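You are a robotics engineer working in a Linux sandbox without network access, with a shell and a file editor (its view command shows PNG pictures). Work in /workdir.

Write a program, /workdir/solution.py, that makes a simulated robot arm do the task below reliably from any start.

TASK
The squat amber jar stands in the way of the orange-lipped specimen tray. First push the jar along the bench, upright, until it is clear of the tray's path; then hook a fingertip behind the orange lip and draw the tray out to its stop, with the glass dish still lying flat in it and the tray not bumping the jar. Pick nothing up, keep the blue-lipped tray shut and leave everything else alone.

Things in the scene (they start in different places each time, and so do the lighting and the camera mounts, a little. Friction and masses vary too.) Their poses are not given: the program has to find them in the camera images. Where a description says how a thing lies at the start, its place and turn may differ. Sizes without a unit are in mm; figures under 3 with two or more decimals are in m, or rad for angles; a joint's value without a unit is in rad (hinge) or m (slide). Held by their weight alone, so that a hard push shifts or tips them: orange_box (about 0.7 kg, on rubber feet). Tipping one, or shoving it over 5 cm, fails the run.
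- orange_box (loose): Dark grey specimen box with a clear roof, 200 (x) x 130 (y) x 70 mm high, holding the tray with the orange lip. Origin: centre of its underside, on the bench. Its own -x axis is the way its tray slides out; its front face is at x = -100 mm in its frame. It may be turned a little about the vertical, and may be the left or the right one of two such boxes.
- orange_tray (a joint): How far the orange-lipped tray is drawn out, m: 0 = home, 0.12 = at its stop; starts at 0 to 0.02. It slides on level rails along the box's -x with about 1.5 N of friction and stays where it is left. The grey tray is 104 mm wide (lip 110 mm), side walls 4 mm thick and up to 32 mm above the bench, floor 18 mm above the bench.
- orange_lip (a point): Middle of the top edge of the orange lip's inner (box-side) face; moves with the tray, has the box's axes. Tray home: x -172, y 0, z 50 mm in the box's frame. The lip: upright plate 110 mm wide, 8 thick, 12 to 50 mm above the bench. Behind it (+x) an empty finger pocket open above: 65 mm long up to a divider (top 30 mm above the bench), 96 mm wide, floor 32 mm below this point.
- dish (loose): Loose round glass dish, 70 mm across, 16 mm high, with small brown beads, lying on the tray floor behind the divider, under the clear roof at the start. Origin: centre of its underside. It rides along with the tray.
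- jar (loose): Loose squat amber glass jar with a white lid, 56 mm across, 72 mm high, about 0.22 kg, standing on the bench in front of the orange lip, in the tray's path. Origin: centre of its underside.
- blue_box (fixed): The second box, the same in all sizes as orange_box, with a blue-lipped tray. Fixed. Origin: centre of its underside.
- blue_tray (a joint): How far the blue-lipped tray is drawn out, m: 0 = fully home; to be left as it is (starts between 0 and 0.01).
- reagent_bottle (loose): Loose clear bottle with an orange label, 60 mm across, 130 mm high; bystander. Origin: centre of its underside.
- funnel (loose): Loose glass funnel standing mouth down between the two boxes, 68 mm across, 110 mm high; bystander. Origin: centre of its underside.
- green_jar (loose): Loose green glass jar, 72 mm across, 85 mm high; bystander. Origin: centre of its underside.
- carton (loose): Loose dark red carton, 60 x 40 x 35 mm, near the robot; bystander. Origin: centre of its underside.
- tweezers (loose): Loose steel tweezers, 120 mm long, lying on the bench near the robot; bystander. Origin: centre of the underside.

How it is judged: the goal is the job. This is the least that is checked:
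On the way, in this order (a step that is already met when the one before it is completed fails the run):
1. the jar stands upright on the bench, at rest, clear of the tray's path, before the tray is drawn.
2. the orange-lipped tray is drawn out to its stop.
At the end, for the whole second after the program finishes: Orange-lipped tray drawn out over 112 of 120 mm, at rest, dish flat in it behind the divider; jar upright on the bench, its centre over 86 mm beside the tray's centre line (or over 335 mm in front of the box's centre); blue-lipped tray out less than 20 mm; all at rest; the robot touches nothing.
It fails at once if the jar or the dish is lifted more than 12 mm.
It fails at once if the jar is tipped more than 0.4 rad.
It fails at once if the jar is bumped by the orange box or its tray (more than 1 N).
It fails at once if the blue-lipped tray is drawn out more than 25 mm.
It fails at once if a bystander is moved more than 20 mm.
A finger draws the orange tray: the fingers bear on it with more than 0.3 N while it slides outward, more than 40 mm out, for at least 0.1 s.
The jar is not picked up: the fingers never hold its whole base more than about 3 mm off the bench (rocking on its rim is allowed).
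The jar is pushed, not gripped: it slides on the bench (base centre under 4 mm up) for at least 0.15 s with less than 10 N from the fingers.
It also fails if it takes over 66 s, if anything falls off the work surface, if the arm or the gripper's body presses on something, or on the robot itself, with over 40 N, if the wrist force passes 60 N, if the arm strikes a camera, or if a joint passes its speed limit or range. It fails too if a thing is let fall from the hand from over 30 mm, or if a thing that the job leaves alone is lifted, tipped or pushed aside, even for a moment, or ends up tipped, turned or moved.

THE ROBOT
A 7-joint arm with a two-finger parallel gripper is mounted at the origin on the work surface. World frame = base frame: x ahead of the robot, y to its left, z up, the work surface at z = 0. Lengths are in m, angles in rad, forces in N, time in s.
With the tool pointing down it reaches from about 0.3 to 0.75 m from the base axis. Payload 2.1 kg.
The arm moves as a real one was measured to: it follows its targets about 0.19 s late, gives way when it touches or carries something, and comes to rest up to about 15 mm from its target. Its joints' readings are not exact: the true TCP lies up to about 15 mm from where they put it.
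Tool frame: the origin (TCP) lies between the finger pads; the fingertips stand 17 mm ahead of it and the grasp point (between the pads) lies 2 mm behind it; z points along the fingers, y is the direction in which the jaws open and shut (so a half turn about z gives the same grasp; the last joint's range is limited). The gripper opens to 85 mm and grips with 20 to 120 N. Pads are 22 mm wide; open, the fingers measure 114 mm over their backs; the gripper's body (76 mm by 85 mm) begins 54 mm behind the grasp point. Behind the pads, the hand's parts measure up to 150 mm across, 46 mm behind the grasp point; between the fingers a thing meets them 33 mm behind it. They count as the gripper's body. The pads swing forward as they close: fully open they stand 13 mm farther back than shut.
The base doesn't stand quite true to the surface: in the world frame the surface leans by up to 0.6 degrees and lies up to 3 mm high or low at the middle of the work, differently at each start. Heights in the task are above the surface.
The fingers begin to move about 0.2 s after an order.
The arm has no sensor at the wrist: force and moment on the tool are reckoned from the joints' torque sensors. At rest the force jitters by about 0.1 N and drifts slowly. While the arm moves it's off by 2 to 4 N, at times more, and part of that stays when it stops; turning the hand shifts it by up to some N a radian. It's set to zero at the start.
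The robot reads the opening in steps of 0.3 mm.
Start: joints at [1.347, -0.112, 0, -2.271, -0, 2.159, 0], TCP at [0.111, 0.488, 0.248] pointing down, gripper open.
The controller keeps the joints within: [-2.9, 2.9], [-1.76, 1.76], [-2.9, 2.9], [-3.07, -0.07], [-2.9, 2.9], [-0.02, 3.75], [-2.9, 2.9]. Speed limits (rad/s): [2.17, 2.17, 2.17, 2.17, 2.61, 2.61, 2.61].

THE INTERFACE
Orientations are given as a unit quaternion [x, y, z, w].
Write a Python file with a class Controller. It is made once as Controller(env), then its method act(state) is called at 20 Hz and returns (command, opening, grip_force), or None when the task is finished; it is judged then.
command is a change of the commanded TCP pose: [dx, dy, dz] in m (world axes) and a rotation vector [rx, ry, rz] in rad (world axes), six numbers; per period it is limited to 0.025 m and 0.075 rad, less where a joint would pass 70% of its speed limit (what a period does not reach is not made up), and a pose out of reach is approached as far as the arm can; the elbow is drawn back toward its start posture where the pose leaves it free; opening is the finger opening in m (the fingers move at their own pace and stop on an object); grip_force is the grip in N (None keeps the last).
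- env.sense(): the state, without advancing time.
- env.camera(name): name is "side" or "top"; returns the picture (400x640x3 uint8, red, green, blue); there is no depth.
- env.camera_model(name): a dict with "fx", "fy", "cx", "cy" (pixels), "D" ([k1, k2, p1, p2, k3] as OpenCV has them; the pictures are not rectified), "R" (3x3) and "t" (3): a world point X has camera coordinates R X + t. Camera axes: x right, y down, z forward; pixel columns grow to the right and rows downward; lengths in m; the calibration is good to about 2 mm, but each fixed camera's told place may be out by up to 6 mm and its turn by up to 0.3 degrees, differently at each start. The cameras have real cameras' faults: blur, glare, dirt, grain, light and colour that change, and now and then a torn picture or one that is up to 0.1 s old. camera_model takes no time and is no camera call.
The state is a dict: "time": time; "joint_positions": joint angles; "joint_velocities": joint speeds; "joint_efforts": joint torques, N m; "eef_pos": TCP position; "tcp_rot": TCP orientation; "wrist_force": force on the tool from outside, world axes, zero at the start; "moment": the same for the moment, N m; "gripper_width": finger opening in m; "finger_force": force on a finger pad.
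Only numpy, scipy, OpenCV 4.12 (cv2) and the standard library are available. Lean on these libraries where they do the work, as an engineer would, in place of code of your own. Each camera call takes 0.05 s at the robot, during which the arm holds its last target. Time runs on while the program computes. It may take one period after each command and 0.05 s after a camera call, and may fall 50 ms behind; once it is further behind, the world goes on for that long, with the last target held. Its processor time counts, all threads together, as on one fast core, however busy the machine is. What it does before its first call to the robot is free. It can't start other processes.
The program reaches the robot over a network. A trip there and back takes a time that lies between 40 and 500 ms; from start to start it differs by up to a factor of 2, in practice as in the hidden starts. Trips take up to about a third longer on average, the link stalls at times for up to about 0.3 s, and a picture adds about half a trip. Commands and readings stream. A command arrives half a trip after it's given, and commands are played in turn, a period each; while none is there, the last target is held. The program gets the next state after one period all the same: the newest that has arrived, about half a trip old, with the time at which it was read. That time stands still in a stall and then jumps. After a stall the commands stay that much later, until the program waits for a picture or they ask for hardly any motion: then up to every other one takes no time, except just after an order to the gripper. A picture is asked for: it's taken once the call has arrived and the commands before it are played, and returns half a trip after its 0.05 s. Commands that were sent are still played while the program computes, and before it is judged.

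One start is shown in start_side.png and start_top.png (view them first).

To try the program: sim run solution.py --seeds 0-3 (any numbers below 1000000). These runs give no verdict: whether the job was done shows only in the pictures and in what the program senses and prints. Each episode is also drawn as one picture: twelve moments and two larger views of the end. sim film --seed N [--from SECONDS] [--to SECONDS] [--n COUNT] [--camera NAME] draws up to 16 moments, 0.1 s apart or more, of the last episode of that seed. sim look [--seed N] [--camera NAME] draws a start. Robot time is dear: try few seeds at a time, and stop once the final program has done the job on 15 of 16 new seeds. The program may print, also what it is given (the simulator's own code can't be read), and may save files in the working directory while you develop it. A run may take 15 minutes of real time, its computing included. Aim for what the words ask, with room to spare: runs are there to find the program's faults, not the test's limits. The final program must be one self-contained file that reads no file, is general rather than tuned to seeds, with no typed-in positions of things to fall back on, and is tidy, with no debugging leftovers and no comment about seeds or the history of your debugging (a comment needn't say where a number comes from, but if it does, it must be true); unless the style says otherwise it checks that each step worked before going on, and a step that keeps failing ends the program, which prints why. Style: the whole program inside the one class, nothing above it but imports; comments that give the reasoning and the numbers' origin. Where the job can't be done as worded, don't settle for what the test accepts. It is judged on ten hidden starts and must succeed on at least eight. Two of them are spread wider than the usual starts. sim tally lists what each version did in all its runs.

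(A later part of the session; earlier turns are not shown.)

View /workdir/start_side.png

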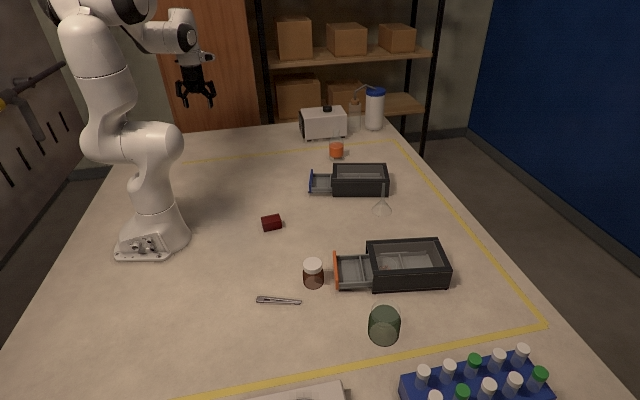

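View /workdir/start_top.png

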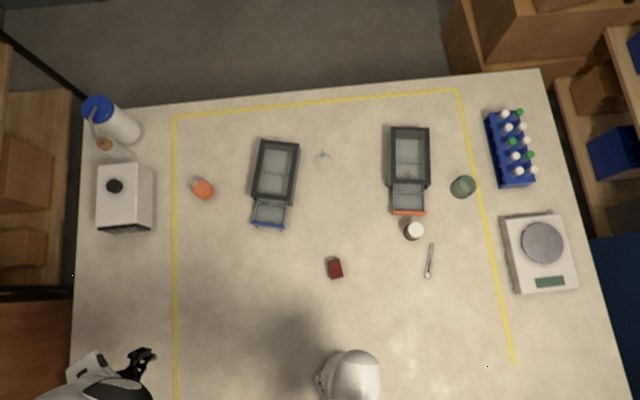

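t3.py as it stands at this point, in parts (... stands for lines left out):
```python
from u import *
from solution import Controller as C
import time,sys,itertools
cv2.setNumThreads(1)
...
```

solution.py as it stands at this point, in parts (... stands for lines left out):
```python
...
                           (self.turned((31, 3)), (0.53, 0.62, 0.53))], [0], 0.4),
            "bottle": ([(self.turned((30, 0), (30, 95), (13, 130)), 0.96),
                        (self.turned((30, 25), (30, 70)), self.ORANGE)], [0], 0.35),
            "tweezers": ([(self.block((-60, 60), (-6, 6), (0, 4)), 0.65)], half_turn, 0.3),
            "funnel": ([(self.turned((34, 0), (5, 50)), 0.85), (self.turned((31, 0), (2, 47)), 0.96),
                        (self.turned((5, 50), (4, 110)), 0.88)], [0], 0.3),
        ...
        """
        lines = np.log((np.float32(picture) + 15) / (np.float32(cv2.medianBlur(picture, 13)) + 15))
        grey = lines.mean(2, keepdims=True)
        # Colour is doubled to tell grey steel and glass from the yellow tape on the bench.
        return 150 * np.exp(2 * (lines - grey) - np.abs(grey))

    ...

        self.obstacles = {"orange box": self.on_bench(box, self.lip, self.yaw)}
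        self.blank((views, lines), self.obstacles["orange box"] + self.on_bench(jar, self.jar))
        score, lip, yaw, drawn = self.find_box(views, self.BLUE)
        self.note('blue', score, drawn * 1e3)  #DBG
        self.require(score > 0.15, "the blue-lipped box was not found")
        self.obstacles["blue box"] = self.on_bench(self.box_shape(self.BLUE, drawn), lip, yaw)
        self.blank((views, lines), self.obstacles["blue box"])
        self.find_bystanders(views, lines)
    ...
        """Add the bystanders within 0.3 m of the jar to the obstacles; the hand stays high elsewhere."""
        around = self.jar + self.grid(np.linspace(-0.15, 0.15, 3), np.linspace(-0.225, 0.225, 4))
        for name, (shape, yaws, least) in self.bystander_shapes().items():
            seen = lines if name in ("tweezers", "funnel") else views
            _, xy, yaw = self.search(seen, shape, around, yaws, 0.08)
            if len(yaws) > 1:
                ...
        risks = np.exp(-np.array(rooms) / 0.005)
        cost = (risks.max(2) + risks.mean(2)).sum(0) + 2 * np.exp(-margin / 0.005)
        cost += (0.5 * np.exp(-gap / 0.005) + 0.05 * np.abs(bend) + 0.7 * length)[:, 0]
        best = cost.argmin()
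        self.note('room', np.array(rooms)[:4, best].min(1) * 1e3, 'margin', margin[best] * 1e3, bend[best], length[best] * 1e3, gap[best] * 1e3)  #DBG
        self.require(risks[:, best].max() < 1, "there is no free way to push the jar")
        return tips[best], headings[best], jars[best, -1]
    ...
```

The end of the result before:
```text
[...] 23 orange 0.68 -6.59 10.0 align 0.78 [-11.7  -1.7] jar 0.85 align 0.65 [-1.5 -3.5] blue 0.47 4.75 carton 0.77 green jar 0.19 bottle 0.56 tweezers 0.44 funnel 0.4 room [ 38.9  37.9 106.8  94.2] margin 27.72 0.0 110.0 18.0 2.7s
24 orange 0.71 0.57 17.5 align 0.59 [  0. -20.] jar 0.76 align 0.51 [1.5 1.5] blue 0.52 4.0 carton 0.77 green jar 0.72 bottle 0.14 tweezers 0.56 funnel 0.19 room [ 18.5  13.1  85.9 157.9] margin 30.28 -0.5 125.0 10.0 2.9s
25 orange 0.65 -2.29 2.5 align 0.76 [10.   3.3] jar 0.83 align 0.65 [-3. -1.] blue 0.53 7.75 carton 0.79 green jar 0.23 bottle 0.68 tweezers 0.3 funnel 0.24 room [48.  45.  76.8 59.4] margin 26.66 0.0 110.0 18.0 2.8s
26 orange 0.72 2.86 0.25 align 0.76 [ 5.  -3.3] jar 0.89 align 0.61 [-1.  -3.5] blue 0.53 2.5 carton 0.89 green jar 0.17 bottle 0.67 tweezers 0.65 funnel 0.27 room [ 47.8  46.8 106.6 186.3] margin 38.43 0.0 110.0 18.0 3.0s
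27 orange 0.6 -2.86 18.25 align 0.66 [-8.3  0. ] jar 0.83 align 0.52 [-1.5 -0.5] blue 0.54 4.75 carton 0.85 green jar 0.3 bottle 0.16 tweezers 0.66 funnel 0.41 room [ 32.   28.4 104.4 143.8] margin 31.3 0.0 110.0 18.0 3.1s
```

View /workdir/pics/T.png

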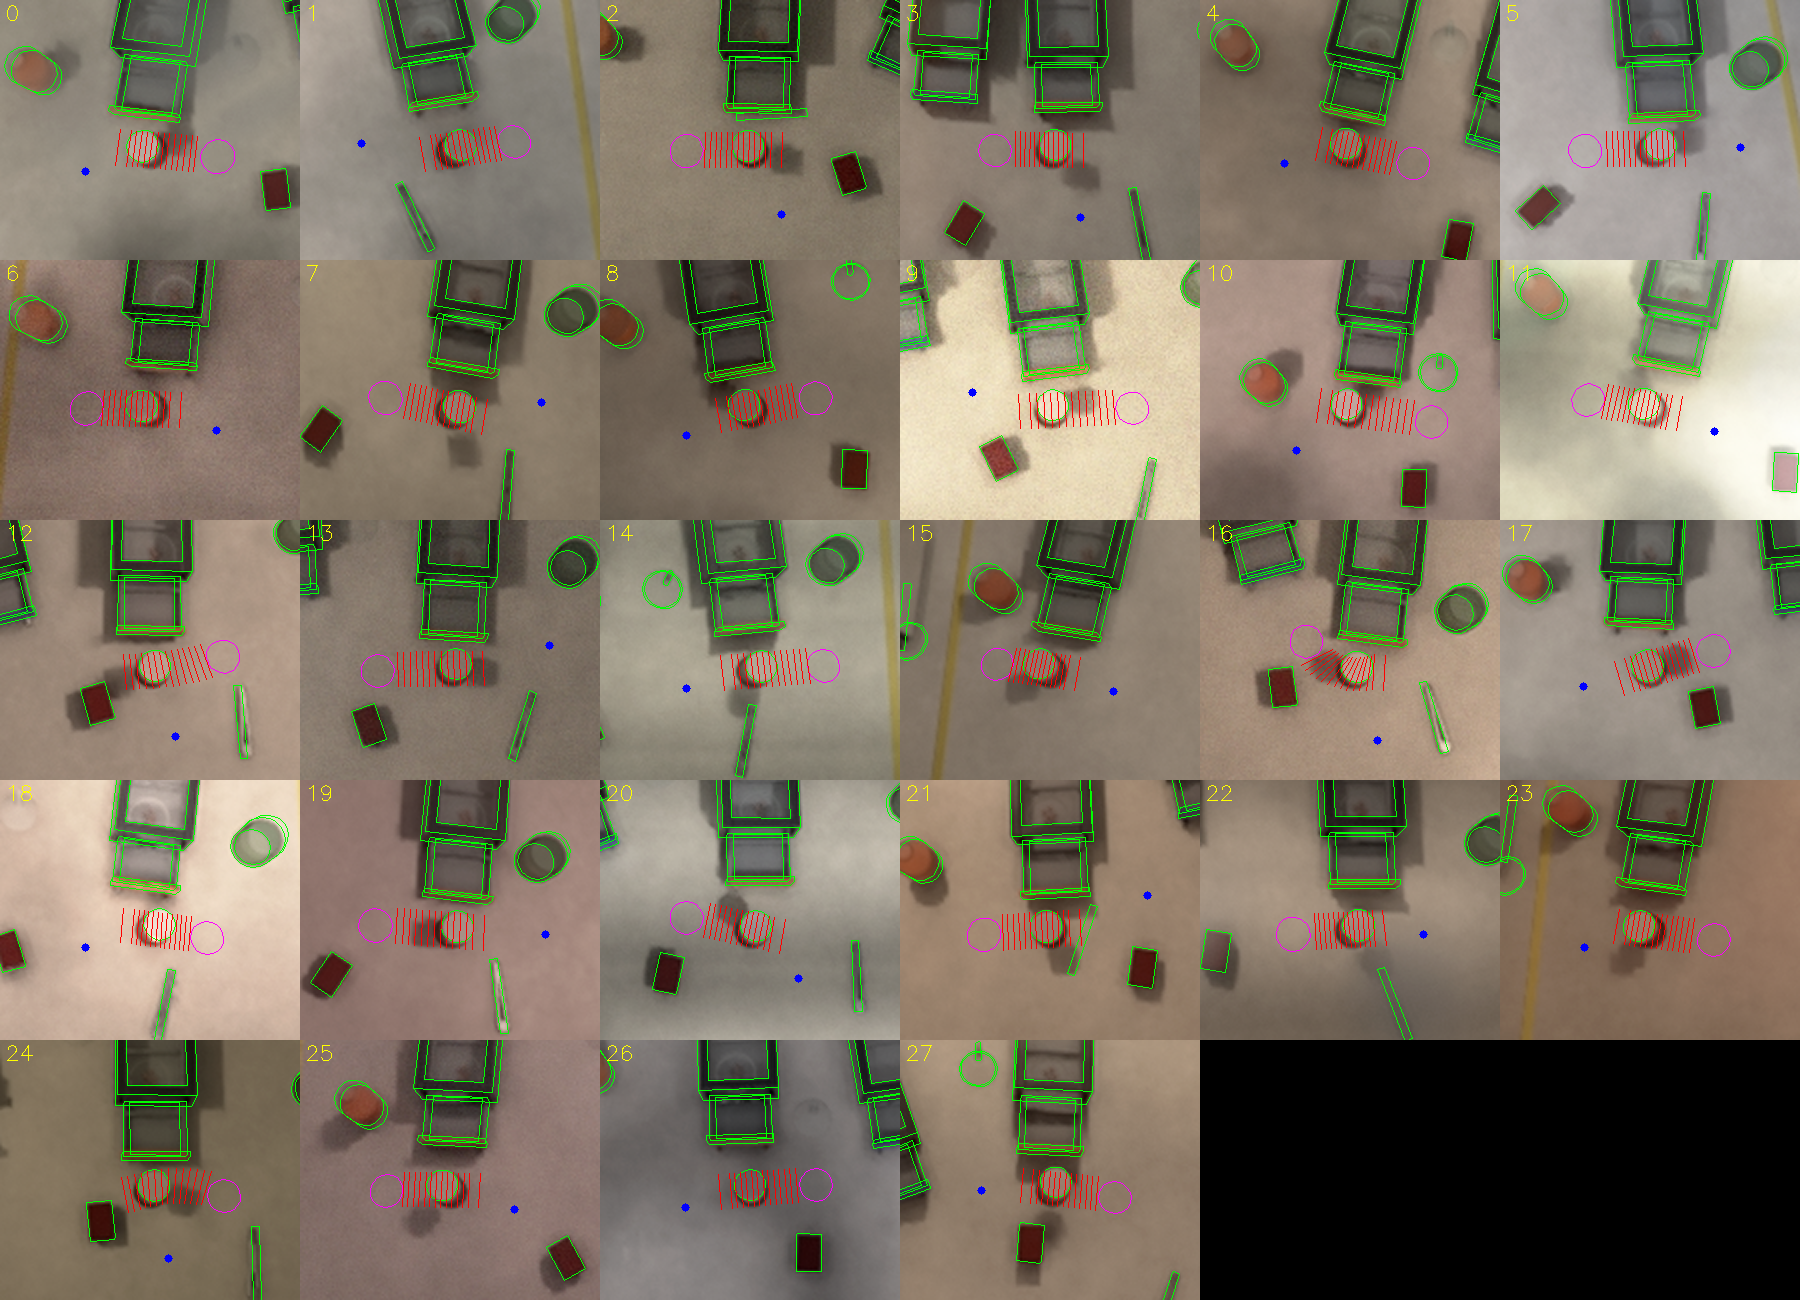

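```bash
cd /workdir; python3 - <<'E'
s=open('solution.py').read()
s=s.replace('lines if name in ("tweezers", "funnel") else views','lines if name == "tweezers" else views').replace("half_turn, 0.3)","half_turn, 0.36)").replace("grey steel and glass from","grey steel from")
s=s.replace('''        best = cost.argmin()
''','''        # The glass funnel is easily missed, so the stretch between the boxes is the worse place to end.
        between = (self.lip + self.blue_lip) / 2
        cost += 0.06 * ((jars[:, -1] - self.lip) @ self.unit(self.yaw + np.pi / 2) * ((between - self.lip) @ self.unit(self.yaw + np.pi / 2)) > 0)
        best = cost.argmin()
'''.replace('''        between = (self.lip + self.blue_lip) / 2
        cost += 0.06 * ((jars[:, -1] - self.lip) @ self.unit(self.yaw + np.pi / 2) * ((between - self.lip) @ self.unit(self.yaw + np.pi / 2)) > 0)
''','''        cost += 0.06 * ((jars[:, -1, 1] > self.lip[1]) == (self.blue_lip[1] > self.lip[1]))
''').replace("the stretch between the boxes is the worse place to end","its side, toward the blue box, is second choice"))
s=s.replace("score, lip, yaw, drawn = self.find_box(views, self.BLUE)","score, self.blue_lip, yaw, drawn = self.find_box(views, self.BLUE)").replace("self.box_shape(self.BLUE, drawn), lip, yaw)","self.box_shape(self.BLUE, drawn), self.blue_lip, yaw)")
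i=s.index("    def note(")
s=s[:i]+'''    # ------------------------------------------------------------------ moving
    # Goals are places of the middle of the fingertips, in the cameras' frame, with heights above the bench.
    def hand_pose(self):
        """Fingertip place and hand rotation, from the newest reading."""
        rotation = Rotation.from_quat(self.state["tcp_rot"])
        return self.state["eef_pos"] + rotation.apply((0, 0, self.TIP_AHEAD)) + self.offset, rotation

    def attitudes(self, headings, places, lean=0.0):
        """Hand rotations with the jaws across the headings and the fingertips leading by lean.

        Of the two grips half a turn apart this takes the one that is nearer for
        the last joint, unless that brings it within 0.3 rad of its limit of 2.9.
        """
        joint = np.arctan2(places[:, 1], places[:, 0]) - headings
        half_turns = [k for k in range(-4, 5) if np.abs(joint - k * np.pi).max() < 2.6]
        k = min(half_turns, key=lambda k: abs(joint[0] - k * np.pi - self.state["joint_positions"][6]))
        return Rotation.from_euler("ZYZX", [(heading, -lean, k * np.pi, 0) for heading in headings])

    def command(self, goal, rotation, steer=True):
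        """One period's command toward a goal.

        Joint friction leaves the arm some 5 mm off its target, so a trim integrates the
        error. It is taken to the nearest of the goals of 0.2 to 0.6 s ago, which keeps
        the lag of the arm and the network out of it.
        """
        self.goal, self.rotation = np.array(goal), rotation
        self.recent_goals.append(self.goal)
        if steer and self.fresh:
            errors = np.array(self.recent_goals)[:-4] - self.hand_pose()[0]
            error = errors[np.linalg.norm(errors, axis=1).argmin()]
            self.trim = np.clip(self.trim + 0.1 * np.clip(error, -0.006, 0.006), -0.015, 0.015)
        target = self.goal + self.trim - self.offset - rotation.apply((0, 0, self.TIP_AHEAD))
        change = np.r_[target - self.target, (rotation * self.target_rotation.inv()).as_rotvec()]
        self.target, self.target_rotation = target, rotation
        return change, self.opening, 20

    def follow(self, goals, rotations, speed, resistance=np.inf):
        """Go through the goals at a speed, with soft ends. True if a resistance stopped the hand.

        The force reading drifts by several N, so a resistance is a rise, against the
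        direction of travel, over what was read 0.4 to 1 s before.
        """
        goals = np.vstack([self.goal, goals])
        rotations = Rotation.concatenate([self.rotation, rotations])
        turns = (rotations[1:] * rotations[:-1].inv()).magnitude()
        # Turning at 1 rad/s keeps the joints under the controller's cap of 70 % of their speed limits.
        durations = np.maximum(np.linalg.norm(np.diff(goals, axis=0), axis=1) / speed, turns / 1.0) + 1e-3
        knots = np.r_[0, np.cumsum(durations)]
        ramp = 10 if speed > 0.1 else 5
        pace = np.convolve(np.ones(int(np.ceil(knots[-1] / self.PERIOD))), np.ones(ramp))
        slerp = Slerp(knots, rotations)
        for t in knots[-1] * (np.cumsum(pace) / pace.sum()):
            goal = np.array([np.interp(t, knots, axis) for axis in goals.T])
            rise = self.forces[-1] - np.median(np.array(self.forces)[:12], 0)
            if rise @ (self.goal - goal) > resistance * (np.linalg.norm(self.goal - goal) + 1e-9):
                return True
            yield self.command(goal, slerp(t), steer=speed <= 0.1)
        return False

    def move(self, xy, height, speed, rotation=None, resistance=np.inf):
        rotation = self.rotation if rotation is None else rotation
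        return (yield from self.follow([(*xy, height)], rotation, speed, resistance))

    def settle(self, tolerance, seconds):
        """Hold the goal until the fingertips are that near it, or the time is up."""
        for _ in range(round(seconds / self.PERIOD)):
            if np.linalg.norm(self.hand_pose()[0] - self.goal) < tolerance:
                break
            yield self.command(self.goal, self.rotation)

    def rest(self, seconds=0.5):
        """Let the arm come to a standstill, so that a picture and a reading show the same pose."""
        for _ in range(round(seconds / self.PERIOD)):
            yield self.command(self.goal, self.rotation, steer=False)

    def restart_from(self, goal):
        self.goal = goal
        self.recent_goals = deque([goal] * 13, maxlen=13)

    def correct_offset(self, change):
        """The fingertips are this much further than thought. The arm stays where it is."""
        self.offset = self.offset + change
        self.restart_from(self.goal + change)

    def ease_off(self, direction):
        """Take the load off a contact at once: put the target 3 mm back from where the hand is."""
        self.trim = self.trim - direction * (self.trim @ direction)
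        self.restart_from(self.goal + direction * ((self.hand_pose()[0] - self.goal) @ direction + 0.003))

    # ------------------------------------------------------------------ the steps
    def touch_bench(self, spot):
        """Learn the fingertips' true height from a light touch on the bare bench."""
        # The readings may be 15 mm out and the bench about 5 mm.
        doubt = 0.024
        corner = self.PAD_HALF_WIDTH * np.sin(self.PUSH_LEAN)
        for _ in range(2):
            yield from self.move(spot, corner + doubt + 0.004, 0.15)
            yield from self.settle(0.005, 1.0)
            touched = yield from self.move(spot, corner - doubt - 0.01, 0.016, resistance=5)
            height = self.hand_pose()[0][2]
            self.ease_off(np.array((0, 0, 1)))
            if touched and abs(corner - height) < doubt:
                self.correct_offset(np.array((0, 0, corner - height)))
                return
        raise self.Failure("the fingertips did not feel the bench")

    def sight_hand(self, places):
        """Learn the fingertips' true place along the bench from the side camera, above one of the places."""
        for xy in places:
            yield from self.move(xy, self.HOVER_HEIGHT, 0.15)
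            yield from self.rest()
            views = self.look("side")
            yield from self.rest(self.PERIOD)
            tips, rotation = self.hand_pose()
            hand = self.hand_shape(self.state["gripper_width"])
            change = np.zeros(3)
            for reach in (0.04, 0.008):
                score, move = self.fit(views, self.placed(hand, tips + change, rotation), reach)
                change[:2] += move
            self.note('hand', score, (self.offset + change) * 1e3)  #DBG
            if score > 0.35:
                self.correct_offset(change)
                return
        raise self.Failure("the side camera did not see the hand")

    def lower(self, xy, height):
        """Come straight down to a height. False, and back up again, if the fingers land on something."""
        yield from self.move(xy, self.HOVER_HEIGHT - 0.012, 0.06)
        yield from self.settle(0.003, 1.2)
        if (yield from self.move(xy, height, 0.04, resistance=7)):
            self.note('LANDED')  #DBG
            self.ease_off(np.array((0, 0, 1)))
            yield from self.move(xy, self.HOVER_HEIGHT, 0.1)
            return False
        yield from self.settle(0.0025, 0.8)
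        return True

    def push_jar(self, tips, headings, rotations):
        """Carry out a planned push and lift the hand clear. True if it went all the way."""
        if not (yield from self.lower(tips[0], self.PUSH_HEIGHT)):
            return False
        # The jar weighs about 2 N; 8 N is more than that and the reading's error together.
        goals = np.c_[tips, np.full(len(tips), self.PUSH_HEIGHT)]
        blocked = yield from self.follow(goals[1:], rotations[1:], 0.04, resistance=8)
        if not blocked:
            yield from self.settle(0.003, 0.8)
        self.note('pushed', blocked, 'expect', (self.hand_pose()[0][:2] + self.NOTCH * self.unit(headings[-1])) * 1e3)  #DBG
        back = -self.rotation.apply((0, 0, 1))[:2] / np.sin(self.PUSH_LEAN)
        clear = self.hand_pose()[0][:2] + 0.016 * back
        yield from self.move(clear, self.PUSH_HEIGHT + 0.006, 0.05)
        yield from self.settle(0.006, 0.5)
        yield from self.move(clear, self.HOVER_HEIGHT + 0.02, 0.1)
        return not blocked

    def go_over_pocket(self, height):
        """Shut the fingers and hold them upright, side by side along the lip, above the pocket."""
        # The 22 mm pads in the middle of the 65 mm pocket have about 20 mm to spare each way.
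        pocket = self.lip + 0.031 * self.unit(self.yaw)
        self.opening = 0.0
        yield from self.move(pocket, height, 0.2, self.attitudes(np.array([self.yaw]), pocket[None])[0])
        return pocket

    def find_jar_again(self, expected):
        """Look for the upright jar from where it stood to where it should be; the arm may hide one view."""
        places = np.linspace(self.jar, expected, 3)
        found = [self.search({camera: image}, self.jar_shape(), places, [0], 0.035)
                 for camera, image in self.look("side", "top").items()]
        self.note('jar again', *[x for f in found for x in (f[0], f[1] * 1e3)])  #DBG
        score, self.jar, _ = max(found, key=lambda f: f[0])
        self.require(score > 0.4, "the jar is not seen standing upright after the push")

    def clear_jar(self):
        for attempt in range(3):
            tips, headings, expected = self.plan_push()
            rotations = self.attitudes(headings, tips, self.PUSH_LEAN)
            spot = self.free_spot(tips[0])
            self.opening = self.PUSH_OPENING
            if attempt == 0:
                yield from self.move(spot, self.TRAVEL_HEIGHT, 0.3, rotations[0])
                yield from self.touch_bench(spot)
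                yield from self.move(spot, self.HOVER_HEIGHT + 0.02, 0.15)
            else:
                yield from self.move(tips[0], self.TRAVEL_HEIGHT, 0.2, rotations[0])
            yield from self.sight_hand([tips[0], spot, tips[0]])
            yield from self.push_jar(tips, headings, rotations)
            yield from self.go_over_pocket(self.TRAVEL_HEIGHT)
            yield from self.rest(0.2)
            self.find_jar_again(expected)
            self.note('margin', self.jar_margin(self.jar) * 1e3)  #DBG
            # 8 mm is about twice the error of the jar's measured place.
            if self.jar_margin(self.jar) > 0.008:
                return
        raise self.Failure("the jar is still in the tray's path")

    def pull(self):
        """With the fingers in the pocket, draw until the stop is felt; then let go and lift."""
        inward = self.unit(self.yaw)
        stop = self.box - (self.LIP_HOME + self.STROKE - self.PAD_HALF_WIDTH) * inward
        # The box weighs only 7 N and would follow the tray, so the end is taken at a creep
        # and goes no more than 10 mm past where the stop should be.
        felt = yield from self.move(stop + 0.014 * inward, self.HOOK_HEIGHT, 0.04, resistance=9)
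        if not felt:
            felt = yield from self.move(stop - 0.010 * inward, self.HOOK_HEIGHT, 0.008, resistance=3.5)
        self.note('felt', felt, 'past', (stop - self.hand_pose()[0][:2]) @ inward * 1e3)  #DBG
        self.ease_off(np.r_[inward, 0])
        free = self.goal[:2] + 0.014 * inward
        yield from self.move(free, self.HOOK_HEIGHT + 0.003, 0.05)
        yield from self.settle(0.006, 0.6)
        yield from self.move(free, self.HOVER_HEIGHT, 0.1)

    def measure_tray(self):
        """Find the lip again along its rails, and from it and the box how far the tray is out."""
        views = self.look("side")
        inward = self.unit(self.yaw)
        found = []
        for drawn in np.arange(0, self.STROKE + 0.01, 0.002):
            lip = self.box - (self.LIP_HOME + drawn) * inward
            found.append((*self.search(views, self.box_shape(self.ORANGE, drawn), [lip], [self.yaw], 0.015), drawn))
        score, self.lip, _, self.drawn = max(found, key=lambda f: f[0])
        self.require(score > 0.25, "the orange-lipped tray is not seen after the pull")
        self.note('tray', score, self.drawn * 1e3, 'box moved', (self.lip + (self.LIP_HOME + self.drawn) * inward - self.box) * 1e3)  #DBG
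        self.box = self.lip + (self.LIP_HOME + self.drawn) * inward

    def draw_tray(self):
        for _ in range(3):
            pocket = yield from self.go_over_pocket(self.HOVER_HEIGHT)
            if (yield from self.lower(pocket, self.HOOK_HEIGHT)):
                yield from self.pull()
            yield from self.move(self.goal[:2], self.TRAVEL_HEIGHT, 0.2)
            yield from self.rest(0.3)
            self.measure_tray()
            # Half way between the stop and the 112 mm that the task accepts.
            if self.drawn > self.STROKE - 0.0045:
                return
        raise self.Failure(f"the tray is only {1000 * self.drawn:.0f} mm out")

    def job(self):
        self.survey()
        yield from self.clear_jar()
        yield from self.draw_tray()
        print(f"Done: jar {1000 * self.jar_margin(self.jar):.0f} mm clear of its limit, "
              f"tray {1000 * self.drawn:.0f} mm out.")

    # ------------------------------------------------------------------ interface
    def __init__(self, env):
        cv2.setNumThreads(1)  # all threads' time counts, so more of them gain nothing
        self.env = env
        self.cameras = {name: dict(env.camera_model(name)) for name in ("top", "side")}
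        self.state = env.sense()
        self.fresh = True
        self.forces = deque([np.array(self.state["wrist_force"])] * 20, maxlen=20)
        self.offset = np.zeros(3)  # true fingertip place less the reported one
        self.trim = np.zeros(3)
        self.opening = self.PUSH_OPENING
        tips, self.rotation = self.hand_pose()
        self.restart_from(tips)
        self.target, self.target_rotation = np.array(self.state["eef_pos"]), self.rotation
        self.steps = self.job()

    def act(self, state):
        self.fresh = state["time"] > self.state["time"]  # false while the link stalls
        self.state = state
        self.forces.append(np.array(state["wrist_force"]))
        try:
            return next(self.steps, None)
        except self.Failure as failure:
            print(f"Stopped: {failure}.")
            return None

    def note(self, *a):  #DBG
        print('%.1f' % self.state['time'] if hasattr(self, 'state') else '', *[np.round(np.float64(x), 2) if not isinstance(x, str) else x for x in a], end=getattr(self, 'end', ' | '))  #DBG
'''
s=s.replace('''        return Rotation.from_euler("ZYZX", [(heading, -lean, k * np.pi, 0) for heading in headings])
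''','''        pointing_down = Rotation.from_euler("X", np.pi)
        return Rotation.from_euler("ZYZ", [(heading, -lean, k * np.pi) for heading in headings]) * pointing_down
''')
open('dev.py','w').write(s)
E
cat > mk.sh <<'E'
grep -v '#DBG' dev.py | sed -e :a -e '/^\n*$/{$d;N;ba' -e '}' > solution.py
cat dev.py - > logged.py <<'F'

import pickle
Base=Controller
class Controller(Base):
    def __init__(s,env):
        super().__init__(env); s.log=[]; s.pics=[]; s.m0={n:env.camera_model(n) for n in('top','side')}
    def picture(s,c):
        p=super().picture(c); s.pics.append((c,p,s.hand_pose()[0],s.state,dict(s.cameras[c]))); return p
    def act(s,st):
        r=super().act(st)
        s.log.append(np.r_[st['time'],s.goal,s.hand_pose()[0],st['wrist_force'],s.trim,st['joint_positions']])
        if r is None:
            name='/workdir/data/run_%d.pkl'%int(abs(s.m0['top']['t'][0])*1e8)
            pickle.dump(dict(log=np.array(s.log),pics=s.pics,m0=s.m0,**{k:getattr(s,k,None) for k in('box','lip','yaw','jar','drawn')}),open(name,'wb'));print(name)
        return r
F
E
cat > go.sh <<'E'
sh mk.sh; sim run logged.py --seeds $1 > o.txt; grep -v 'run_\|printed' o.txt
python3 -c "
import re,os
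for s,f in re.findall(r'seed (\d+): (?:(?!seed \d+:).)*?(/workdir/data/run_\d+.pkl)',open('o.txt').read(),re.S): os.rename(f,f'data/r{s}.pkl')"
E
sed -i 's/from solution/from dev/' t3.py; sh go.sh 0-1
```

```text
seed 0: stopped at 66.00 s: out of time (66.0 s, 3.48 s of it while the program computed)
  peaks (forces smoothed over 0.04 s; joint_speed as a share of its limit): {'wrist_N': 36.47, 'joint_speed': 0.69}
    0.0 orange 0.67 -8.6 19.0 | 0.0 align 0.76 [-8.33 -1.67] | 0.0 jar 0.79 | 0.0 align 0.56 [0. 4.] | 0.0 blue 0.56 7.75 | 0.0 carton 0.87 | 0.0 green jar 0.28 | 0.0 bottle 0.57 | 0.0 tweezers 0.27 | 0.0 funnel 0.36 | 0.0 room [24.04 21.21 71.56 56.51] margin 39.41 0.0 140.0 18.0 | 12.9 hand 0.5 [ 2.67 12.   -4.07] | 21.5 pushed 0.0 expect [430.56 368.28] | 26.0 jar again 0.84 [428.35 361.77] 0.38 [431.24 318.4 ] | 26.0 margin 30.32 | 37.4 felt 0.0 past 6.21 | 40.5 tray 0.69 0.0 box moved [-10.    -3.75] | 52.4 felt 0.0 past 3.24 | 55.5 tray 0.69 0.0 box moved [-1.25 -0.62] | 
seed 1: ran (42.58 s, 4.14 s of it while the program computed)
  peaks (forces smoothed over 0.04 s; joint_speed as a share of its limit): {'wrist_N': 6.65, 'joint_speed': 0.32}
    0.0 orange 0.66 7.45 1.0 | 0.0 align 0.66 [  0.   -16.67] | 0.0 jar 0.72 | 0.0 align 0.54 [3.5 0. ] | 0.0 blue 0.55 4.0 | 0.0 carton 0.25 | 0.0 green jar 0.74 | 0.0 bottle 0.11 | 0.0 tweezers 0.62 | 0.0 funnel 0.23 | 0.0 room [ 46.97  45.25 105.35 113.42] margin 26.01 0.0 110.0 18.0 | 14.9 hand 0.6 [-5.67 21.33 -2.84] | 22.0 pushed 0.0 expect [ 441.56 -383.16] | 26.5 jar again 0.76 [ 438.88 -385.56] 0.85 [ 435.97 -389.94] | 26.5 margin 29.59 | 38.0 felt 0.0 past 6.18 | 40.6 tray 0.62 118.0 box moved [-8.75 -4.38] | Done: jar 26 mm clear of its limit, tray 118 mm out.
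seed 0 drawn, picture: /workdir/pics/film_31_0.png
seed 1 drawn, picture: /workdir/pics/film_31_1.png
2 run
```

View /workdir/pics/film_31_0.png

```bash
cd /workdir; cat > lg.py <<'E'
import pickle,numpy as np,sys
np.set_printoptions(suppress=True,precision=1,linewidth=200)
l=pickle.load(open(f'data/r{sys.argv[1]}.pkl','rb'))['log']
for r in l[(l[:,0]>float(sys.argv[2]))&(l[:,0]<float(sys.argv[3]))][::int(sys.argv[4])]: print('%.2f'%r[0],r[4:7]*1e3,(r[4:7]-r[1:4])*1e3,r[7:10],r[10:13]*1e3,'%.2f'%r[-1])
E
python3 lg.py 1 4 41 6; echo; python3 lg.py 0 26 41 4
```

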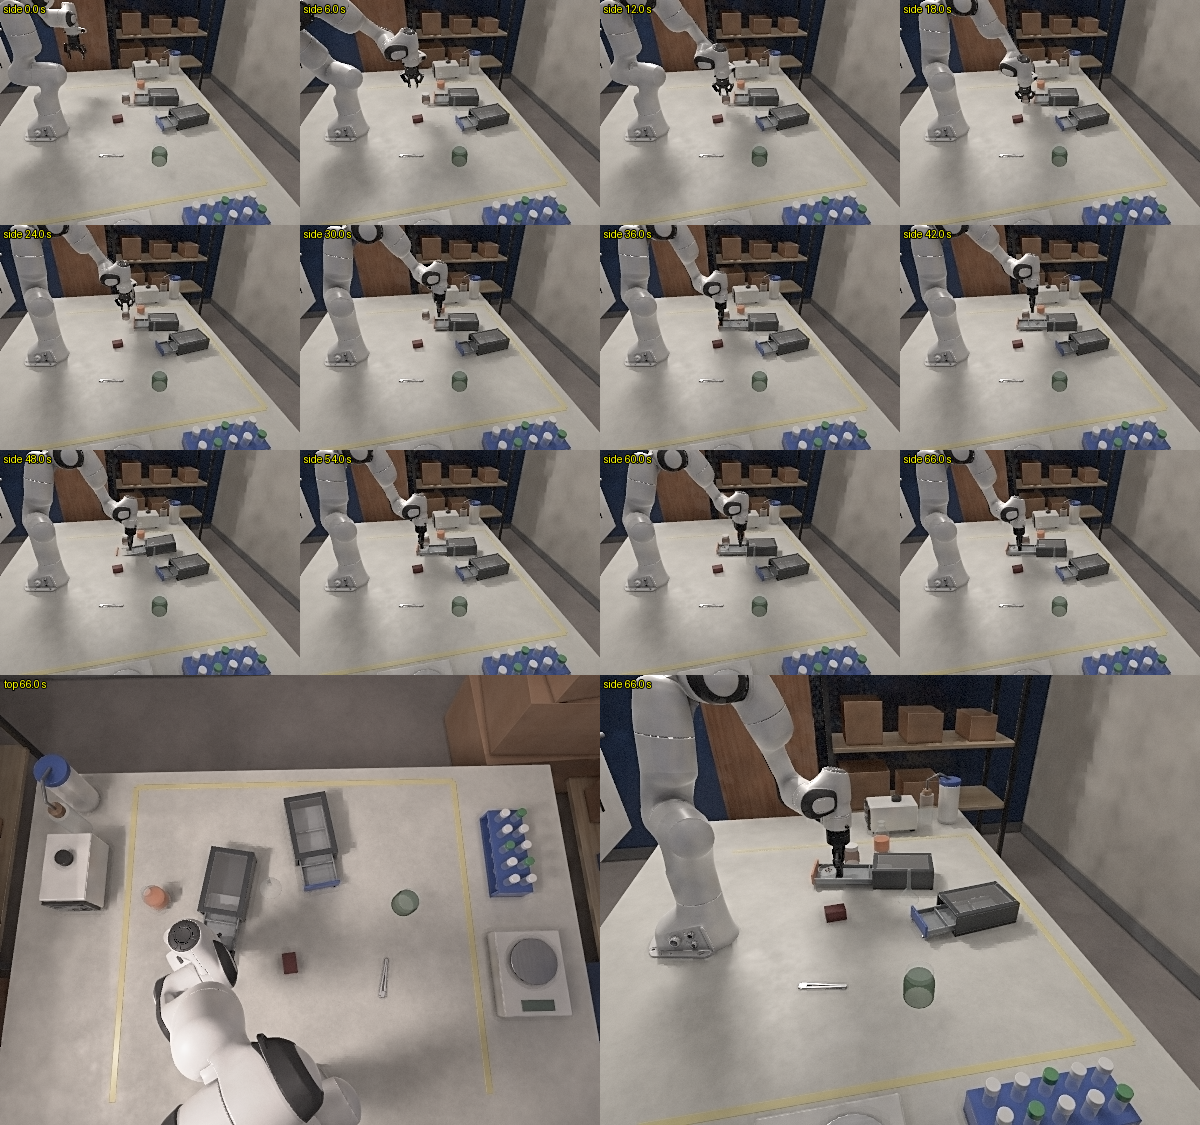

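```text
4.55 [111.1 488.  232.1] [-1.8  3.2  0.3] [-0.3  0.3 -0.1] [0. 0. 0.] 0.00
4.85 [114.2 486.2 231.3] [-18.3  37.    3.1] [-0.4  1.2  1.8] [0. 0. 0.] 0.01
5.15 [136.9 452.4 224.4] [-30.7  66.8   2.6] [-0.5  3.5  1.6] [0. 0. 0.] 0.14
5.45 [174.5 387.8 219.5] [-28.9  66.8   4.2] [-2.4  0.3  0.8] [0. 0. 0.] 0.35
5.75 [209.2 320.7 213.7] [-29.8  64.4   5. ] [-2.   1.2  1.2] [0. 0. 0.] 0.55
6.04 [243.3 256.6 207.6] [-31.5  64.9   5.4] [-2.5  1.7  0.6] [0. 0. 0.] 0.72
6.34 [278.3 190.7 201.8] [-32.2  63.7   6.2] [-5.4  2.2 -0.5] [0. 0. 0.] 0.87
6.65 [314.  123.5 196.4] [-32.1  61.1   7.3] [-4.   4.9  0.7] [0. 0. 0.] 1.02
6.94 [344.4  59.8 192.4] [-37.5  62.1   9.8] [-3.7  5.1  0.8] [0. 0. 0.] 1.16
7.25 [376.2  -5.3 186.2] [-41.4  61.6  10.2] [-6.9  5.4 -0.8] [0. 0. 0.] 1.31
7.55 [410.6 -68.2 181.7] [-33.8  47.2  10.7] [-5.5  5.9 -0.5] [0. 0. 0.] 1.47
7.85 [ 436.9 -114.9  174.6] [-13.4  11.3   6.8] [-4.3  6.7  0. ] [0. 0. 0.] 1.59
8.15 [ 445.4 -125.9  167.2] [-4.9  0.3 23.5] [-3.6  6.3  2.1] [0. 0. 0.] 1.62
8.44 [ 449.6 -125.3  148.4] [-0.7  0.9 47.8] [-4.4  6.3  0.7] [0. 0. 0.] 1.65
8.75 [ 448.8 -126.4  103.9] [-1.5 -0.2 46.4] [-4.1  6.8  0.8] [0. 0. 0.] 1.72
9.05 [ 446.8 -125.3   60.8] [-3.5  0.9 27.4] [-3.   6.   0.1] [0. 0. 0.] 1.81
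9.35 [ 443.9 -123.5   35.2] [-6.4  2.6  3.9] [-4.5  7.3  0.9] [ 2.4 -1.1  0.1] 1.87
9.65 [ 448.3 -125.7   33.5] [-2.   0.4  3.2] [-4.7  6.9  0.6] [ 4.9 -1.9  0.2] 1.87
9.95 [ 450.7 -127.1   33.4] [ 0.4 -0.9  7.7] [-5.8  6.8  0.3] [ 5.  -1.7 -1.4] 1.87
10.24 [ 450.2 -127.7   27.8] [-0.1 -1.6  6.8] [-3.7  5.8  0.9] [ 4.9 -0.9 -1.6] 1.88
10.55 [ 450.  -127.6   22.1] [-0.3 -1.5  6. ] [-3.3  6.3  1.4] [ 5.1  0.1 -1.5] 1.89
10.84 [ 450.3 -126.5   17.8] [ 0.  -0.3  6.4] [-2.5  5.8  1.2] [ 5.2  0.5 -1.4] 1.90
11.14 [ 450.4 -126.1   13.2] [0.1 0.1 6.6] [-2.5  6.2  0.1] [ 5.1  0.5 -1.4] 1.91
11.44 [ 450.4 -126.1    8.4] [0.1 0.  6.6] [-2.7  5.2  0.5] [ 5.   0.5 -1.5] 1.92
11.75 [ 450.7 -126.1    3.3] [  0.4   0.  -10. ] [-6.4  6.3  5. ] [5.  0.5 0. ] 1.93
12.05 [ 455.7 -126.7    8.4] [  5.4  -0.6 -37. ] [-4.1  4.4 -1.8] [5.  0.5 0. ] 1.93
12.35 [ 463.6 -129.4   37.5] [ 13.3  -3.2 -50.5] [-4.2  4.8 -2. ] [5.  0.5 0. ] 1.87
12.64 [ 467.8 -129.3   82.2] [ 17.5  -3.2 -33.5] [-4.6  7.6 -0.3] [5.  0.5 0. ] 1.79
12.94 [ 466.8 -128.3  112.7] [17.6  2.1 -6.5] [-3.6  6.6 -1.7] [5.  0.5 0. ] 1.74
13.25 [ 462.4 -133.   116.2] [20.3 24.8  2.6] [-2.6  8.   0.1] [5.  0.5 0. ] 1.72
13.55 [ 449.9 -160.   112.9] [18.5 39.2  7.8] [-2.1  8.8 -0.5] [5.  0.5 0. ] 1.67
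13.85 [ 436.7 -200.3  108.4] [11.3 22.   8. ] [-3.4  8.3 -1.5] [5.  0.5 0. ] 1.59
14.14 [ 430.  -221.2  103. ] [5.1 3.3 3. ] [-3.8  7.5 -0.1] [5.  0.5 0. ] 1.55
14.45 [ 429.3 -223.2  102. ] [4.4 1.3 2. ] [-4.   7.8 -0.3] [5.  0.5 0. ] 1.54
15.10 [ 423.7 -201.7  102. ] [2.6 8.5 6. ] [-4.   7.5 -0.2] [ 2.8 -0.3 -1. ] 1.54
15.40 [ 422.3 -208.8   98.1] [-2.2 14.2  9.3] [-3.5  7.8 -0.5] [ 0.8 -0.4 -2. ] 1.54
15.71 [ 420.1 -220.    88.9] [-4.8  4.5  0.9] [-4.8  6.4 -0.8] [ 1.7 -0.5 -1.8] 1.52
16.01 [ 422.5 -221.7   87.6] [-2.4  2.8 -0.4] [-6.6  6.3 -0.9] [ 3.5 -0.6 -0.6] 1.52
16.30 [ 425.  -221.7   89. ] [0.2 2.8 1.4] [-6.9  6.1 -1.1] [ 3.9 -2.3 -0.9] 1.52
16.61 [ 425.1 -223.4   88.6] [ 0.2  1.1 10.4] [-6.4  6.4 -0.2] [ 3.6 -3.4 -1.5] 1.52
16.91 [ 423.9 -224.6   80.6] [-0.9 -0.2 14.3] [-5.1  5.7  0.3] [ 3.9 -3.6 -1.6] 1.52
17.21 [ 423.9 -224.7   68.3] [-0.9 -0.3 13.8] [-5.1  7.4  1.2] [ 4.6 -3.4 -1.8] 1.53
17.51 [ 425.2 -223.4   56.4] [ 0.3  1.1 13.7] [-3.9  5.8  0.4] [ 4.7 -3.7 -1.8] 1.56
17.81 [ 425.1 -224.7   44.8] [ 0.2 -0.2 13.9] [-4.3  7.8  1.5] [ 4.5 -4.  -1.9] 1.59
18.11 [ 424.2 -226.7   33. ] [-0.7 -2.2 10. ] [-4.1  6.5  1.1] [ 4.7 -3.1 -2. ] 1.61
18.40 [ 424.3 -226.2   23.9] [-0.6 -1.4  0.9] [-4.3  4.9  1.6] [ 5.1 -1.8 -2.1] 1.63
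18.70 [ 425.7 -225.6   23.3] [-0.2  8.7  0.3] [-4.8  5.2  0.9] [ 5.  -1.4 -2.2] 1.64
19.01 [ 426.6 -233.1   24.3] [-0.6 13.   1.3] [-4.   4.9  0. ] [ 4.5 -1.5 -2.7] 1.64
19.31 [ 428.3 -243.3   24.1] [-0.1 14.5  1.1] [-2.9  6.5 -0.4] [ 3.8 -1.7 -3.5] 1.62
19.61 [ 428.8 -255.7   23.7] [-0.8 13.9  0.7] [-3.7  6.5 -0.3] [ 3.2 -2.  -4. ] 1.60
19.91 [ 429.3 -267.7   23.3] [-1.6 13.6  0.3] [-4.2  6.3 -0.8] [ 3.1 -1.9 -4.3] 1.56
20.21 [ 430.4 -279.1   23.1] [-1.7 14.   0.1] [-4.8  6.8 -0.5] [ 3.2 -2.  -4.4] 1.52
20.51 [ 431.8 -290.6   23. ] [-1.5 14.2  0. ] [-3.9  6.9 -1.4] [ 3.3 -2.3 -4.4] 1.48
20.81 [ 433.1 -302.5   23. ] [-1.4 14.   0. ] [-4.3  5.3  0.9] [ 3.3 -2.6 -4.4] 1.44
21.10 [ 434.3 -314.1   23.1] [-1.5 14.2  0.1] [-3.7  5.8 -0.2] [ 3.3 -2.8 -4.5] 1.41
21.41 [ 435.6 -326.5   23.1] [-1.4 13.6  0.1] [-3.7  7.1  0.1] [ 3.3 -2.8 -4.5] 1.37
21.70 [ 436.8 -338.1   23.1] [-1.3 12.5  0.1] [-4.7  7.3  0.4] [ 3.4 -2.8 -4.6] 1.33
22.01 [ 438.  -349.4   22.9] [-0.2  1.9 -0.2] [-4.6  7.2 -0.7] [ 3.4 -2.7 -4.6] 1.30
22.30 [ 438.4 -351.    21.9] [  1.4 -10.7  -4.8] [-4.3  6.9 -0.1] [ 3.2 -2.8 -4.1] 1.29
22.61 [ 441.6 -347.    21.8] [  5.2 -13.5  -7.2] [-5.5  6.   0.2] [ 2.3 -3.4 -3.2] 1.29
22.91 [ 443.  -340.9   21.3] [ 6.7 -7.4 -7.7] [-3.3  5.8  0.1] [-1.1 -4.  -0.6] 1.29
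23.20 [ 439.3 -342.6   23.8] [  2.9  -9.1 -11. ] [-2.9  7.6 -0. ] [-3.7 -0.8  2.9] 1.29
23.51 [ 438.9 -340.3   31.4] [  2.6  -6.8 -31.1] [-3.9  6.8 -1.5] [-4.9  2.8  4.3] 1.29
23.81 [ 440.7 -339.7   59.2] [  4.3  -6.3 -32. ] [-3.3  5.3 -2.2] [-7.5  6.4  4.1] 1.28
24.11 [ 438.1 -336.7   90. ] [  1.8  -3.2 -27.2] [-4.6  5.3 -2.8] [-9.2  9.3  4.5] 1.26
24.41 [ 436.9 -331.9  117.1] [-2.8 -0.8 -4.5] [-4.8  7.  -2.3] [-9.5  9.7  4.8] 1.24
24.71 [ 436.  -325.7  123.6] [-19.  -5.  -5.] [-4.2  6.2 -0.7] [-9.5  9.7  4.8] 1.25
25.01 [ 443.5 -313.4  130.8] [-31.8  -6.7  -7.2] [-3.   5.9 -1.8] [-9.5  9.7  4.8] 1.42
25.31 [ 461.6 -298.8  145.8] [-34.   -6.   -1.5] [-2.7  6.7 -0.2] [-9.5  9.7  4.8] 1.65
25.60 [ 480.9 -285.5  153.8] [-35.   -6.7  -2.9] [-2.3  6.6 -0.7] [-9.5  9.7  4.8] 1.88
25.91 [ 501.9 -272.   162.5] [-33.3  -6.4  -3.1] [-2.7  7.7 -1.7] [-9.5  9.7  4.8] 2.14
26.20 [ 521.1 -259.7  170.7] [-23.3  -0.4   0.8] [-1.3  7.3 -1.3] [-9.5  9.7  4.8] 2.36
26.51 [ 532.  -253.3  174.6] [-12.7   5.8   5.4] [-0.8  5.2 -1.4] [-9.5  9.7  4.8] 2.49
27.62 [ 533.3 -251.5  173.1] [-11.4   7.6  27.6] [-0.2  4.4  0.8] [-9.5  9.7  4.8] 2.52
27.92 [ 531.4 -249.9  153.2] [-13.4   9.2  44.5] [0.7 6.9 1. ] [-9.5  9.7  4.8] 2.52
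28.22 [ 532.  -250.6  114.6] [-12.7   8.6  16. ] [ 2.1  6.6 -0.8] [-8.3  8.5  4.6] 2.52
28.52 [ 532.4 -251.2  103.2] [-12.3   7.9  14.7] [1.3 5.3 1.1] [-4.7  4.9  4.5] 2.52
28.82 [ 533.  -252.9   96.1] [-11.7   6.2   8.1] [1.2 5.7 0.1] [-1.1  1.3  4.2] 2.52
29.12 [ 536.6 -256.    94.4] [-8.2  3.2  6.4] [ 1.4  8.3 -1.2] [ 2.5 -1.5  2.8] 2.52
29.43 [ 540.9 -258.7   93.4] [-3.9  0.4  5.4] [-0.2  7.2 -0.1] [ 5.7 -2.3 -0.7] 2.52
29.72 [ 543.7 -259.1   89.6] [-1.   0.   2.8] [0.2 6.4 0.9] [ 6.9 -2.3 -2.7] 2.52
30.02 [ 544.9 -258.8   86.3] [0.1 0.3 9.8] [-0.2  5.6  1.2] [ 7.  -2.4 -2.8] 2.52
30.32 [ 545.2 -259.    76.7] [ 0.4  0.1 11.8] [-0.5  7.2  0.6] [ 6.8 -2.6 -2.9] 2.52
30.62 [ 545.4 -259.3   64.4] [ 0.7 -0.1 11.1] [1.1 7.4 0.6] [ 6.4 -2.6 -2.8] 2.52
30.93 [ 545.6 -259.4   53.1] [ 0.8 -0.3 11.4] [1.6 6.8 0.9] [ 6.  -2.4 -2.7] 2.52
31.23 [ 545.5 -259.4   41.9] [ 0.8 -0.2  7.9] [0.4 6.4 1.2] [ 5.5 -2.3 -2.8] 2.52
31.52 [ 545.1 -259.1   33.7] [ 2.7  0.3 -0.3] [0.2 4.9 1.2] [ 5.2 -2.2 -2.8] 2.52
31.82 [ 544.5 -260.3   33.2] [13.5  0.6 -0.8] [-0.5  5.8  1.1] [ 5.  -2.  -2.4] 2.52
32.12 [ 538.4 -264.4   29.1] [19.2 -1.9 -4.9] [0.8 6.2 0.1] [ 4.7 -0.1 -0.8] 2.52
32.42 [ 528.3 -264.6   27.5] [20.9 -0.6 -6.5] [ 2.2  6.6 -1.8] [4.3 2.3 2.7] 2.52
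32.73 [ 519.8 -263.8   30.6] [24.2  1.8 -3.4] [ 2.2  5.5 -0.4] [4.1 3.6 5.5] 2.51
33.02 [ 507.9 -263.9   33.1] [24.1  3.2 -0.9] [ 2.5  5.3 -0.9] [3.7 3.8 6.6] 2.50
33.32 [ 495.6 -264.9   34.3] [23.6  3.8  0.3] [ 2.9  5.7 -1. ] [3.8 3.5 6.7] 2.49
33.62 [ 483.6 -266.4   34.4] [23.4  3.8  0.4] [ 2.   6.1 -1.6] [4.  3.1 6.4] 2.48
33.92 [ 471.6 -267.9   34.4] [23.3  3.8  0.4] [ 2.5  6.5 -1.7] [4.1 2.7 6.2] 2.46
34.23 [ 460.  -269.4   34.4] [23.4  3.9  0.4] [ 3.8  6.5 -0.9] [4.2 2.2 6. ] 2.45
34.52 [ 448.7 -270.9   34.4] [23.9  3.9  0.4] [ 3.3  5.6 -0.3] [4.2 1.7 5.8] 2.44
34.83 [ 436.7 -272.4   34.4] [16.1  2.9  0.4] [ 3.9  6.2 -1.1] [4.1 1.2 5.5] 2.42
35.12 [ 430.9 -273.2   34.4] [12.5  2.5  0.4] [ 3.4  6.6 -0.3] [2.4 0.5 5.3] 2.41
35.42 [ 427.7 -273.6   34.4] [11.6  2.3  0.4] [2.9 6.5 0.3] [-1.2 -0.6  5. ] 2.41
35.73 [ 421.7 -274.7   34.4] [8.  1.6 0.4] [2.4 7.4 0.4] [-4.1 -1.5  4.8] 2.40
36.02 [ 416.4 -275.9   34.4] [4.9 0.6 0.4] [2.4 7.4 1.3] [-5.  -1.7  4.6] 2.39
36.33 [ 413.  -276.5   34.4] [3.9 0.4 0.4] [1.7 7.3 0.9] [-5.  -1.6  4.3] 2.39
36.62 [ 410.6 -276.8   34.4] [3.9 0.4 0.4] [2.5 7.1 0.2] [-5.  -1.6  4.1] 2.39
36.92 [ 409.  -277.3   34.4] [4.6 0.2 0.4] [3.2 6.2 0.3] [-5.  -1.5  3.9] 2.38
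37.22 [ 408.6 -277.9   34.4] [ 6.6 -0.1  0.4] [ 3.9  6.1 -0.1] [-5.7 -1.2  3.6] 2.38
37.52 [ 406.6 -278.6   34.4] [ 6.9 -0.5  0.4] [ 4.5  6.4 -0.2] [-7.  -0.6  3.4] 2.38
37.83 [ 403.1 -278.7   34.4] [ 5.6 -0.3  0.4] [ 4.5  6.4 -0.3] [-8.   0.   3.1] 2.37
38.12 [ 399.9 -278.3   34.2] [-6.6 -1.1 -0.4] [ 4.8  6.8 -0.4] [0.9 1.5 2.9] 2.37
38.42 [ 406.1 -274.3   36. ] [-11.1   1.5  -0.9] [ 1.1  3.8 -1.4] [2.2 0.8 2.5] 2.37
38.72 [ 417.4 -274.6   41.3] [-0.2  1.2 -5.4] [0.4 6.9 0.7] [ 2.4 -0.5  0.6] 2.37
39.02 [ 420.7 -276.5   44.5] [  3.   -0.8 -31.3] [ 0.1  6.7 -0.2] [ 1.4 -0.5 -0. ] 2.37
39.33 [ 423.6 -278.1   67.8] [  5.9  -2.4 -31.3] [ 1.2  7.  -1.3] [-1.6  0.6 -0.3] 2.37
39.62 [ 423.3 -277.6   94.3] [  5.6  -1.8 -18.9] [ 0.7  6.8 -0.1] [-2.2  0.8 -0.5] 2.37
39.85 [ 422.1 -276.7  101.9] [  4.5  -0.9 -49.7] [-0.6  6.2 -2.3] [-2.2  0.8 -0.5] 2.37
40.23 [ 421.3 -275.5  139.2] [  3.6   0.3 -30.8] [-1.   7.2 -0.7] [-2.2  0.8 -0.5] 2.37
40.52 [ 421.3 -275.2  163.9] [ 3.6  0.6 -6.1] [ 0.1  6.9 -0.5] [-2.2  0.8 -0.5] 2.37

Traceback (most recent call last):
  File "/workdir/lg.py", line 3, in <module>
    l=pickle.load(open(f'data/r{sys.argv[1]}.pkl','rb'))['log']
                  ~~~~^^^^^^^^^^^^^^^^^^^^^^^^^^^^^^^^^
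FileNotFoundError: [Errno 2] No such file or directory: 'data/r0.pkl'
```

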